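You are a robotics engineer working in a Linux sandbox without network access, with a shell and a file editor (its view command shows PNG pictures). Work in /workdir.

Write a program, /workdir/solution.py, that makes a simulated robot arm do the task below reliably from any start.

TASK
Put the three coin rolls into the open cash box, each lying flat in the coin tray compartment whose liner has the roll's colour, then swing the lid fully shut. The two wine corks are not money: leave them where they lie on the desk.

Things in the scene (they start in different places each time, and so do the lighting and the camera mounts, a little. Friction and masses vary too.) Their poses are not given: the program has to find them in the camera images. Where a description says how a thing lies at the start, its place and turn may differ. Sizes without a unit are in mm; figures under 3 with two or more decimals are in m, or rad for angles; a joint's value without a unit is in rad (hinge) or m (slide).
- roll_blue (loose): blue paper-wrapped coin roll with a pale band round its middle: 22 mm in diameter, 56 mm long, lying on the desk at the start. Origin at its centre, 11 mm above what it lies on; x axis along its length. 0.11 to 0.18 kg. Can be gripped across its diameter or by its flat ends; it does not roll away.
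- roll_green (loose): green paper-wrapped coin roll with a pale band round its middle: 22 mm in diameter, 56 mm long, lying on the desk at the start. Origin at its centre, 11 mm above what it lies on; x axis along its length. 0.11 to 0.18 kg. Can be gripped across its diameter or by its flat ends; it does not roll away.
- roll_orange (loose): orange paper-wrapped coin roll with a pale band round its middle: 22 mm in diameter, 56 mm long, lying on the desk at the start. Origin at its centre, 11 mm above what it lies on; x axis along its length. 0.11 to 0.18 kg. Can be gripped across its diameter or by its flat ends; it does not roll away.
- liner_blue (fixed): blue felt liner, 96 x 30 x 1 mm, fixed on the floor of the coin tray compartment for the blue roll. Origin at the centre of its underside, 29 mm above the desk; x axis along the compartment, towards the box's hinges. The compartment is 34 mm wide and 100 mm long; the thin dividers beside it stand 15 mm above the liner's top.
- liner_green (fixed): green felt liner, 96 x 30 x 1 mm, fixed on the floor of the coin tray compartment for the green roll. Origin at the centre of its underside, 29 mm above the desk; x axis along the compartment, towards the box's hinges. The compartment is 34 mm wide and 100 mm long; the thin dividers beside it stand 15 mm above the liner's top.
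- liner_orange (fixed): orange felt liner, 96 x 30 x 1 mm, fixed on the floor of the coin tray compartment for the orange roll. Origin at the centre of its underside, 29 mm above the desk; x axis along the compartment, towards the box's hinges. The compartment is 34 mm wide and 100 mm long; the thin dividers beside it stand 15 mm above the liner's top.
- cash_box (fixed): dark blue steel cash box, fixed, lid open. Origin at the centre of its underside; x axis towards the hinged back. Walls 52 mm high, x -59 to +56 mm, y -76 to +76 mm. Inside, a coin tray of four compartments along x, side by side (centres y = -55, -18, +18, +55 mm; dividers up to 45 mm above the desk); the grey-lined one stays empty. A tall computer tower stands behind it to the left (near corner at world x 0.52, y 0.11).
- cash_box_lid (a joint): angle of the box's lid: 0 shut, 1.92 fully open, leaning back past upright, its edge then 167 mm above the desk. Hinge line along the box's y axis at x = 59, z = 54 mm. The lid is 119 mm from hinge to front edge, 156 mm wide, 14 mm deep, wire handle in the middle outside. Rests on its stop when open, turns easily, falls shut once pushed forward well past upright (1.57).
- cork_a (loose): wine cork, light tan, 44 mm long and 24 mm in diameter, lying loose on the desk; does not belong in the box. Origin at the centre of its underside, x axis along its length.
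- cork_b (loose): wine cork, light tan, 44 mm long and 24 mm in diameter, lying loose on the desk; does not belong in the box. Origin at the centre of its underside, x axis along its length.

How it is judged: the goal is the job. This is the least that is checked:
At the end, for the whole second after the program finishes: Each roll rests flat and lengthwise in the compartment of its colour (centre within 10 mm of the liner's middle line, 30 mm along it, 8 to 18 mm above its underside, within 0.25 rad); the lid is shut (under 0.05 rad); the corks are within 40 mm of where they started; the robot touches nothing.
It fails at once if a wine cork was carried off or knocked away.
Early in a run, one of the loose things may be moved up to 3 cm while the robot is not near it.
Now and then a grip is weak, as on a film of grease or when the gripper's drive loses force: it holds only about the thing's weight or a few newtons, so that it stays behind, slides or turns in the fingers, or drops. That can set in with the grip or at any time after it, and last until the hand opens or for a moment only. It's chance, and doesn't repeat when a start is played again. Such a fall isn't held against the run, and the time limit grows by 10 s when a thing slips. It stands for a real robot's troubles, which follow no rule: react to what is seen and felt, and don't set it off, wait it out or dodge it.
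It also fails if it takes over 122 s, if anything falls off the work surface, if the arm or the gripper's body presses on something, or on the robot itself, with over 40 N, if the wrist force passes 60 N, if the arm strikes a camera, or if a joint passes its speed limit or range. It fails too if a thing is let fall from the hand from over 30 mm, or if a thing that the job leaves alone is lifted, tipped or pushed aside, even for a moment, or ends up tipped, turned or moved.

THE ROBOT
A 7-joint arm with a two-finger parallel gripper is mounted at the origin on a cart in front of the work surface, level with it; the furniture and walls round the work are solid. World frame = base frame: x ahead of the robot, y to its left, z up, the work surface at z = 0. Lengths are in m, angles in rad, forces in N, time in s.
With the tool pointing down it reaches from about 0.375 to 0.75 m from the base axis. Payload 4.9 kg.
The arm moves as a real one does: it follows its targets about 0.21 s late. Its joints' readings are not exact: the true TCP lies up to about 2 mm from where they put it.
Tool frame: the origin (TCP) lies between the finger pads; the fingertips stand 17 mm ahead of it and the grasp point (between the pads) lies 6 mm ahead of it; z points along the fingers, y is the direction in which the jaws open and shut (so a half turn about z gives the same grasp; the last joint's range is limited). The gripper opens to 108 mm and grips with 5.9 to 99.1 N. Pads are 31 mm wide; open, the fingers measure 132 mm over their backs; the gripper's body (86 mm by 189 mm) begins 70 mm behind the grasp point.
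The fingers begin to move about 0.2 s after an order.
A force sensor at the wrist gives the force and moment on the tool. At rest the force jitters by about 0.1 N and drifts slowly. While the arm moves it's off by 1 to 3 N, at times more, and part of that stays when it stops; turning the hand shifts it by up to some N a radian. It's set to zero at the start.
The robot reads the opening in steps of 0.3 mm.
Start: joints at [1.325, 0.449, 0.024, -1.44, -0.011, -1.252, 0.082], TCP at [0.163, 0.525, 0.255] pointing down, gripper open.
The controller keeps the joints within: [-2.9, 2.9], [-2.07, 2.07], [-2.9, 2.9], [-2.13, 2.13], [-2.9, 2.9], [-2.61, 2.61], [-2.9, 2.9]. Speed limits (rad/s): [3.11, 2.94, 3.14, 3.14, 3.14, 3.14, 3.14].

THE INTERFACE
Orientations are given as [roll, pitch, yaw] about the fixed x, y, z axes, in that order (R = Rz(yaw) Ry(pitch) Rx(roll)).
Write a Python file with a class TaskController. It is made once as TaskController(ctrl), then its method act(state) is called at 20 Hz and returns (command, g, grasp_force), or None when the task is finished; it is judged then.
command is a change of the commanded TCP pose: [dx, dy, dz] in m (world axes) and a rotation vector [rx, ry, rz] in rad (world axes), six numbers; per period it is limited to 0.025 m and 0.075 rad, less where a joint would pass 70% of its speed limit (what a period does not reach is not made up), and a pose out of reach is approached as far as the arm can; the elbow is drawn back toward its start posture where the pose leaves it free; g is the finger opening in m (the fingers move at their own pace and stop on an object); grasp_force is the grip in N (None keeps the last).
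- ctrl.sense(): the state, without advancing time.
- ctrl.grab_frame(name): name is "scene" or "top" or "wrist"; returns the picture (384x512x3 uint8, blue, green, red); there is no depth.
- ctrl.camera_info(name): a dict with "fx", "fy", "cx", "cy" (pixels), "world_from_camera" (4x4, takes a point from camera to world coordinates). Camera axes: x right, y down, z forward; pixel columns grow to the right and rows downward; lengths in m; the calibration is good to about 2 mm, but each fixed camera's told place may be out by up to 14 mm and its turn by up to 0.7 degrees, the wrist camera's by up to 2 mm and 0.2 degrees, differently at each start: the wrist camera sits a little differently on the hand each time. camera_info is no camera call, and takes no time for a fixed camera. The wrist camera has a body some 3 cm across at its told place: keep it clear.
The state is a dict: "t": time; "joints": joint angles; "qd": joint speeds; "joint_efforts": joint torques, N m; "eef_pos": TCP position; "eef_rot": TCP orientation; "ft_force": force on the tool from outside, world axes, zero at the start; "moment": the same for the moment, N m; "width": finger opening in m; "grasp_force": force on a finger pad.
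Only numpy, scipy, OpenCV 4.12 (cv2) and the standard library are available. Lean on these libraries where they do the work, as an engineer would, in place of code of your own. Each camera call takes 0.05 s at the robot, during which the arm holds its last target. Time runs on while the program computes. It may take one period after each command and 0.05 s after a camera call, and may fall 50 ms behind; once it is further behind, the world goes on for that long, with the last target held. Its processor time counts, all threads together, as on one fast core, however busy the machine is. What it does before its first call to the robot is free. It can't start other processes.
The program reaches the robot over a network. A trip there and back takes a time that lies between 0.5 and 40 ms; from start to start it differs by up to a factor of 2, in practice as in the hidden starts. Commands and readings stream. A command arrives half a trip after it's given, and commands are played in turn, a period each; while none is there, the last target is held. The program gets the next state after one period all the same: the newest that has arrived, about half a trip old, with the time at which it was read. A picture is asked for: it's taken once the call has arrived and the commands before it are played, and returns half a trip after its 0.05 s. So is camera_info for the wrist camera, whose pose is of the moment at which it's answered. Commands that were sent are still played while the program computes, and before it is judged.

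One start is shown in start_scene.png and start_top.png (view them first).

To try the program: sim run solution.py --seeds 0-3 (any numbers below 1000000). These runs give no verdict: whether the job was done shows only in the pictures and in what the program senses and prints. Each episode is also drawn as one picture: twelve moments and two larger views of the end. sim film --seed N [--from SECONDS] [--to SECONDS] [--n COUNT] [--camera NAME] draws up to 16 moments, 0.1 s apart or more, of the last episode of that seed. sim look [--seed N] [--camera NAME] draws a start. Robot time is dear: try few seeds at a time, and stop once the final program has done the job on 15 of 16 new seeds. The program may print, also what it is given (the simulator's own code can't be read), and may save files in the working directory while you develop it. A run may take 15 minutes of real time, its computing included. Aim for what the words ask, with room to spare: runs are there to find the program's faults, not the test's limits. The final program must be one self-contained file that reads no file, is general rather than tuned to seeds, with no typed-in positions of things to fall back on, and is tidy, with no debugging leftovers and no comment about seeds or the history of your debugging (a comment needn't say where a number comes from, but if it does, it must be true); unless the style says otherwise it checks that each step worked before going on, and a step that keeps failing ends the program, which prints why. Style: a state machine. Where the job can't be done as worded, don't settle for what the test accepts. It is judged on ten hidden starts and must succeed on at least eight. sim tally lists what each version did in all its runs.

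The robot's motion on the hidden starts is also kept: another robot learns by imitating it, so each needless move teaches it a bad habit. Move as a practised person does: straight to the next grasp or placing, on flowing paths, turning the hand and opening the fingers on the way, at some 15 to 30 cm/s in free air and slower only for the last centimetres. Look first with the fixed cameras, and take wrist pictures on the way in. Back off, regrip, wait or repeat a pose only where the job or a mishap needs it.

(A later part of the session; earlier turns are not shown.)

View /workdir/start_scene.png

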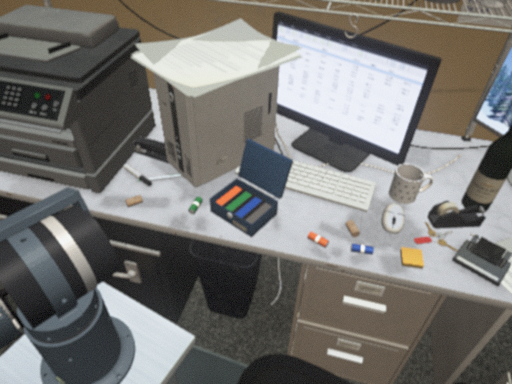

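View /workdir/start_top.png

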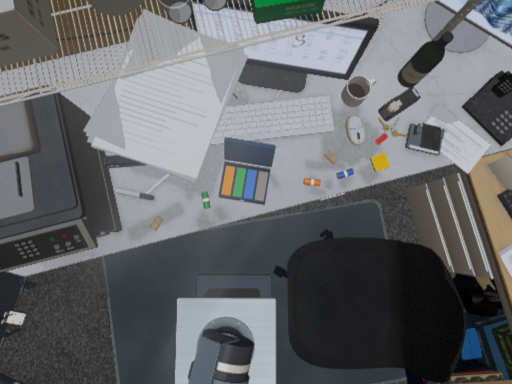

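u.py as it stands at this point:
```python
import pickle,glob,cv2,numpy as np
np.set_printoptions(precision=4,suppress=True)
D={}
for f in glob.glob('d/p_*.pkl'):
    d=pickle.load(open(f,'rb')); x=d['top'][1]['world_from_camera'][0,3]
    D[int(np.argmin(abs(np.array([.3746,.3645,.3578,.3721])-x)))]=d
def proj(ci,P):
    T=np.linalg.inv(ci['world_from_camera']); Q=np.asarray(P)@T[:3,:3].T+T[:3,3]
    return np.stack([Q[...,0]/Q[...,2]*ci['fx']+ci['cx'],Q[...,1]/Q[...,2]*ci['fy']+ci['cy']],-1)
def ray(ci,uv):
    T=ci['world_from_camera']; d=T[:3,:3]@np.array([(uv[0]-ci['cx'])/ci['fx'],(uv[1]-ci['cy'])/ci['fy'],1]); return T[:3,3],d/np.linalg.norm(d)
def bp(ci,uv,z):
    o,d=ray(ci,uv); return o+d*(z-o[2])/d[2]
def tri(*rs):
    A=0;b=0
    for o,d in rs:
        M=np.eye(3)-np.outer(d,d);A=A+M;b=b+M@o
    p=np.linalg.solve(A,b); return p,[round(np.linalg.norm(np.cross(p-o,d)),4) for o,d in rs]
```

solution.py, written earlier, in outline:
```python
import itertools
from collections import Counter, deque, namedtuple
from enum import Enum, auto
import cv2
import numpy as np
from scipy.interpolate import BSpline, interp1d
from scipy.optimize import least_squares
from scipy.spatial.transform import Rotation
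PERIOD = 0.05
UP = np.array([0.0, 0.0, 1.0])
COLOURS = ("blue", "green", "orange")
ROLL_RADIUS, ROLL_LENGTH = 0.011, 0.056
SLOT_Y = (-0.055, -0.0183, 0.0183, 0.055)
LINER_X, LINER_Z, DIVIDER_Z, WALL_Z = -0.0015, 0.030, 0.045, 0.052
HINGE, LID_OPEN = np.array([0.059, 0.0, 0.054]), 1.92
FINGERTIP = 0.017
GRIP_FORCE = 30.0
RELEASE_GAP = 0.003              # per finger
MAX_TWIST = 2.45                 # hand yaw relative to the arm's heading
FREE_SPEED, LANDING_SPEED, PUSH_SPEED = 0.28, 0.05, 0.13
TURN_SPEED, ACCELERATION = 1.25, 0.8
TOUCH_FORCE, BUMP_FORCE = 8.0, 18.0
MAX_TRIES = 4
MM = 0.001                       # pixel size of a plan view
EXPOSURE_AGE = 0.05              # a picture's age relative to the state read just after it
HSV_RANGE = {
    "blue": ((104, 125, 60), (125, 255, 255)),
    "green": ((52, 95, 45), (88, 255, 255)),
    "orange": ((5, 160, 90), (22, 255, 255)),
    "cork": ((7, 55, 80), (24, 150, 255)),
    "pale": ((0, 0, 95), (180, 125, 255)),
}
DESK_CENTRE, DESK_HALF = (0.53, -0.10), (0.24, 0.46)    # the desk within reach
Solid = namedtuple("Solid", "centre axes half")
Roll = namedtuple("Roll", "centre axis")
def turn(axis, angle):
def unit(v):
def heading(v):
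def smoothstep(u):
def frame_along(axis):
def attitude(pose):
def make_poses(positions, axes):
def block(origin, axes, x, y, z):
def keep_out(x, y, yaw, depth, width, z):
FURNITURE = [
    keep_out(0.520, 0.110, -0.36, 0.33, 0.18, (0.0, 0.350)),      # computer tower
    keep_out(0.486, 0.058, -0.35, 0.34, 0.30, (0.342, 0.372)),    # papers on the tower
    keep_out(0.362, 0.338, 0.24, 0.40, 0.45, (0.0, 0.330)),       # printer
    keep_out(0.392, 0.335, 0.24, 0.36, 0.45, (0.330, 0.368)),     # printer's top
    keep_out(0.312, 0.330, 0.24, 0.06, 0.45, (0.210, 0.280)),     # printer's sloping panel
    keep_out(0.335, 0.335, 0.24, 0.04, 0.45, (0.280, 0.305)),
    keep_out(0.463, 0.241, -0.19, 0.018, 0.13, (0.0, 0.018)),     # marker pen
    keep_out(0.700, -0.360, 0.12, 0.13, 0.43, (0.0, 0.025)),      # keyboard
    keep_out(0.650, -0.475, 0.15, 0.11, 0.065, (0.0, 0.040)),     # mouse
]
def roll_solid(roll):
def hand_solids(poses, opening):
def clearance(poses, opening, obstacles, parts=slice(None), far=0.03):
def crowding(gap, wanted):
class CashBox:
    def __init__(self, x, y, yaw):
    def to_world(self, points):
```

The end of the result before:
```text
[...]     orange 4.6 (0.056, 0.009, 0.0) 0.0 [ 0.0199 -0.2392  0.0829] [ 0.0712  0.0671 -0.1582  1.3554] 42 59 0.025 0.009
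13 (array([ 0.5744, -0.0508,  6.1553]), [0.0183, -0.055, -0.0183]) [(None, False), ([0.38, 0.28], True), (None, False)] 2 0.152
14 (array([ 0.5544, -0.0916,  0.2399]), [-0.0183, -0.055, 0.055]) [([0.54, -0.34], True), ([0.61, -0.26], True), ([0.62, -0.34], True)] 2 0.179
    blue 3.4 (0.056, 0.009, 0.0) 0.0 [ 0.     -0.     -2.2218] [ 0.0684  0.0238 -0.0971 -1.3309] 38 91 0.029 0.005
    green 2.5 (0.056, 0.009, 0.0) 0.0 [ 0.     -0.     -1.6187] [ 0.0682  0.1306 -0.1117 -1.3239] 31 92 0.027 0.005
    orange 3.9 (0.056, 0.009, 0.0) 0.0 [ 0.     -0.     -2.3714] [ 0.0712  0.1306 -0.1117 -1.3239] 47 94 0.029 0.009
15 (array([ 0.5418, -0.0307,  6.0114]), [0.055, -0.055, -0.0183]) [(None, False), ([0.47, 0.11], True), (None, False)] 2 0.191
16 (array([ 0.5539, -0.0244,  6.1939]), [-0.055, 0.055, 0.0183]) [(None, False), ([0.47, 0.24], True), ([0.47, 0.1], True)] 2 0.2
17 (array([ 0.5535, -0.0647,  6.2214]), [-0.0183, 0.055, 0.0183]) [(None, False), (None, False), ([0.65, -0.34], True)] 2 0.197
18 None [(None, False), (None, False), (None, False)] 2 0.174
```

```bash
cd /workdir; cat > tc.py <<'E'
from u import *
from solution import *
ci=D[0]['top'][1];rows=[]
for n,f in enumerate([f'pics/look_{i}.png' for i in list(range(1,7))+list(range(9,21))]+['start_top.png']):
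    if n not in (0,3,4,6,10,11,13,15,17,18): continue
    v=View(white_balance(cv2.imread(f)),ci,ci['world_from_camera']);p=PlanView(v,DESK_CENTRE,DESK_HALF,.011);row=[]
    for k,(a,b,s) in dict(blue=(100,125,80),green=(50,88,70),orange=(5,22,110)).items():
        m=cv2.inRange(p.hsv,(a,s,95),(b,255,255));m=cv2.morphologyEx(m,cv2.MORPH_OPEN,disc(7))
        for bl in blobs(m,1900,4000): print(n,k,'liner',np.median(p.hsv[bl[:,1],bl[:,0]],0),end=' ')
        for bl in blobs(cv2.morphologyEx(m,cv2.MORPH_CLOSE,disc(25)),700,1700):
            c,d,l,w=oblong(bl)
            if l<52: continue
            q=(c+np.arange(-20,1,5)[:,None]*d).astype(int);print(n,k,p.hsv[q[:,1],q[:,0]].T.tolist(),end='')
            row.append(cv2.resize(cv2.getRectSubPix(cv2.cvtColor(p.hsv,cv2.COLOR_HSV2BGR),(80,80),tuple(c)),None,fx=2,fy=2));break
        print()
    m=cv2.inRange(p.hsv,(95,70,20),(125,255,95));print('  lid',np.percentile(p.hsv[m>0],[10,50,90],axis=0).T.tolist(),'cork',[p.hsv[tuple(((c.centre-p.corner)[1::-1]/MM).astype(int))].tolist() for c in find_corks(v,DESK_CENTRE,DESK_HALF)])
    rows.append(np.vstack((row+[np.zeros((160,160,3),'u1')]*3)[:3]))
cv2.imwrite('a.png',np.hstack(rows))
L,S=pickle.load(open('d/e.pkl','rb'))
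for i,pts in ((3,[(90,180),(228,184),(228,147),(240,220),(240,250),(112,52),(130,52),(32,160),(283,180)]),(7,[(190,102),(213,88),(120,100),(275,195),(268,217)]),(1,[(269,123),(336,110)])):
    h=cv2.cvtColor(white_balance(S[i]['wrist'][0]),cv2.COLOR_BGR2HSV);print([h[y,x].tolist() for x,y in pts])
E
python3 tc.py
```

View /workdir/a.png

```text
0 blue liner [109. 180. 171.] 0 blue [[108, 109, 111, 108, 34], [212, 209, 150, 17, 9], [156, 156, 160, 180, 196]]
0 green liner [ 72. 172. 133.] 0 green [[72, 72, 70, 55, 38], [191, 197, 158, 25, 10], [124, 123, 126, 176, 197]]
0 orange liner [ 16. 221. 193.] 0 orange [[17, 16, 14, 17, 22], [255, 255, 204, 24, 20], [187, 185, 185, 195, 196]]
  lid [[105.0, 105.0, 107.0], [95.0, 154.0, 159.0], [68.0, 74.0, 85.0]] cork [[17, 98, 156], [17, 95, 156]]
3 blue liner [109. 155. 187.] 3 blue [[109, 109, 109, 110, 45], [199, 191, 178, 79, 10], [164, 167, 168, 180, 202]]
3 green liner [ 72. 141. 152.] 3 green [[72, 72, 69, 52, 60], [180, 186, 122, 14, 16], [132, 129, 140, 195, 190]]
3 orange liner [ 16. 186. 206.] 3 orange [[16, 16, 16, 16, 50], [238, 233, 218, 41, 8], [190, 193, 194, 197, 202]]
  lid [[105.0, 106.0, 107.0], [98.0, 154.0, 159.0], [66.0, 72.0, 83.0]] cork [[17, 96, 162], [18, 96, 159]]
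4 blue liner [107. 167. 164.] 4 blue [[107, 107, 108, 117, 130], [201, 201, 164, 13, 4], [152, 152, 154, 175, 180]]
4 green liner [ 68. 169. 145.] 4 green [[69, 69, 68, 60, 8], [202, 203, 158, 20, 6], [131, 132, 134, 170, 185]]
4 orange liner [ 18. 224. 197.] 4 orange [[16, 16, 15, 10, 8], [255, 255, 220, 59, 5], [198, 198, 198, 190, 186]]
  lid [[103.0, 104.0, 106.0], [99.0, 138.0, 151.0], [53.0, 61.0, 87.0]] cork [[16, 93, 145], [16, 87, 150]]
6 blue liner [109. 137. 170.] 6 blue [[110, 110, 110, 111, 26], [152, 147, 149, 52, 12], [151, 153, 151, 156, 168]]
6 green liner [ 68. 126. 150.] 6 green [[68, 68, 68, 64, 37], [142, 140, 140, 56, 14], [129, 131, 131, 147, 166]]
6 orange liner [ 16. 172. 194.] 6 orange [[14, 13, 13, 13, 19], [186, 185, 179, 92, 21], [191, 190, 191, 181, 171]]
  lid [[105.0, 106.0, 108.0], [70.0, 72.0, 87.0], [71.0, 76.0, 90.0]] cork [[16, 81, 145], [16, 82, 149]]
10 blue liner [110. 157. 176.] 10 blue [[110, 110, 110, 111, 50], [188, 182, 158, 50, 4], [163, 165, 168, 177, 181]]
10 green liner [ 70. 137. 138.] 10 green [[72, 72, 70, 65, 48], [197, 191, 162, 37, 7], [124, 128, 132, 167, 188]]
10 orange liner [ 14. 195. 204.] 10 orange [[16, 17, 15, 14, 17], [254, 252, 211, 60, 12], [193, 198, 195, 187, 186]]
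  lid [[107.0, 107.0, 108.0], [82.0, 97.0, 106.0], [81.0, 85.0, 89.0]] cork [[20, 83, 156], [20, 81, 157]]
11 blue liner [109. 210. 152.] 11 blue [[109, 109, 110, 111, 49], [226, 218, 204, 66, 11], [143, 143, 144, 154, 181]]
11 green liner [ 72. 215. 113.] 
11 orange liner [ 15. 255. 183.] 11 orange [[14, 14, 14, 13, 30], [255, 255, 255, 131, 15], [175, 176, 176, 175, 175]]
  lid [[105.0, 106.0, 108.0], [97.0, 157.0, 167.0], [48.0, 52.0, 80.0]] cork [[17, 99, 144], [18, 97, 144]]
13 blue liner [109. 147. 171.] 13 blue [[110, 110, 110, 114, 150], [160, 158, 152, 44, 6], [159, 161, 161, 172, 176]]
13 green liner [ 69. 133. 144.] 13 green [[69, 70, 70, 68, 0], [163, 161, 165, 87, 1], [127, 127, 128, 137, 172]]
13 orange liner [ 15. 184. 200.] 13 orange [[14, 13, 13, 10, 150], [203, 200, 190, 57, 6], [197, 196, 196, 183, 177]]
  lid [[106.0, 108.0, 109.0], [72.0, 77.0, 83.0], [74.0, 78.0, 86.0]] cork [[16, 78, 154], [15, 79, 152]]
15 blue liner [108. 138. 178.] 15 blue [[108, 108, 108, 108, 45], [155, 151, 152, 92, 3], [165, 165, 166, 171, 186]]
15 green liner [ 67. 130. 165.] 15 green [[68, 68, 68, 67, 45], [154, 148, 146, 46, 3], [142, 145, 145, 168, 187]]
15 orange liner [ 18. 175. 200.] 15 orange [[16, 16, 15, 12, 15], [183, 184, 165, 23, 8], [201, 201, 201, 189, 187]]
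  lid [[104.0, 106.0, 108.0], [70.0, 72.0, 86.0], [77.0, 83.0, 92.0]] cork [[16, 81, 151], [16, 84, 148]]
17 blue liner [110. 149. 157.] 17 blue [[111, 111, 110, 111, 109], [157, 157, 156, 96, 12], [149, 149, 149, 154, 170]]
17 green liner [ 68. 129. 129.] 
17 orange liner [ 22. 232. 173.] 17 orange liner [ 14. 193. 185.] 17 orange [[13, 13, 12, 7, 120], [208, 207, 196, 34, 3], [185, 185, 185, 172, 167]]
  lid [[106.0, 107.0, 109.0], [70.0, 74.0, 103.0], [65.0, 70.0, 92.0]] cork [[17, 83, 139], [15, 85, 135]]
18 blue liner [108. 130. 182.] 18 blue [[109, 108, 109, 109, 23], [165, 161, 149, 51, 5], [167, 171, 171, 185, 200]]
18 green liner [ 67. 113. 161.] 18 green [[66, 67, 66, 60, 20], [121, 123, 111, 17, 4], [147, 147, 151, 184, 198]]
18 orange liner [ 16. 151. 200.] 18 orange [[15, 15, 15, 13, 40], [195, 196, 187, 86, 4], [205, 204, 205, 202, 199]]
  lid [[105.0, 107.0, 108.0], [70.0, 71.0, 77.5], [87.0, 90.0, 94.5]] cork [[17, 81, 155], [16, 73, 153]]
[[105, 137, 99], [110, 174, 230], [71, 161, 182], [17, 207, 237], [140, 6, 137], [72, 200, 148], [101, 8, 245], [105, 141, 116], [106, 129, 69]]
[[110, 186, 155], [35, 17, 192], [72, 193, 102], [14, 239, 173], [38, 15, 201]]
[[16, 93, 204], [17, 93, 204]]
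```

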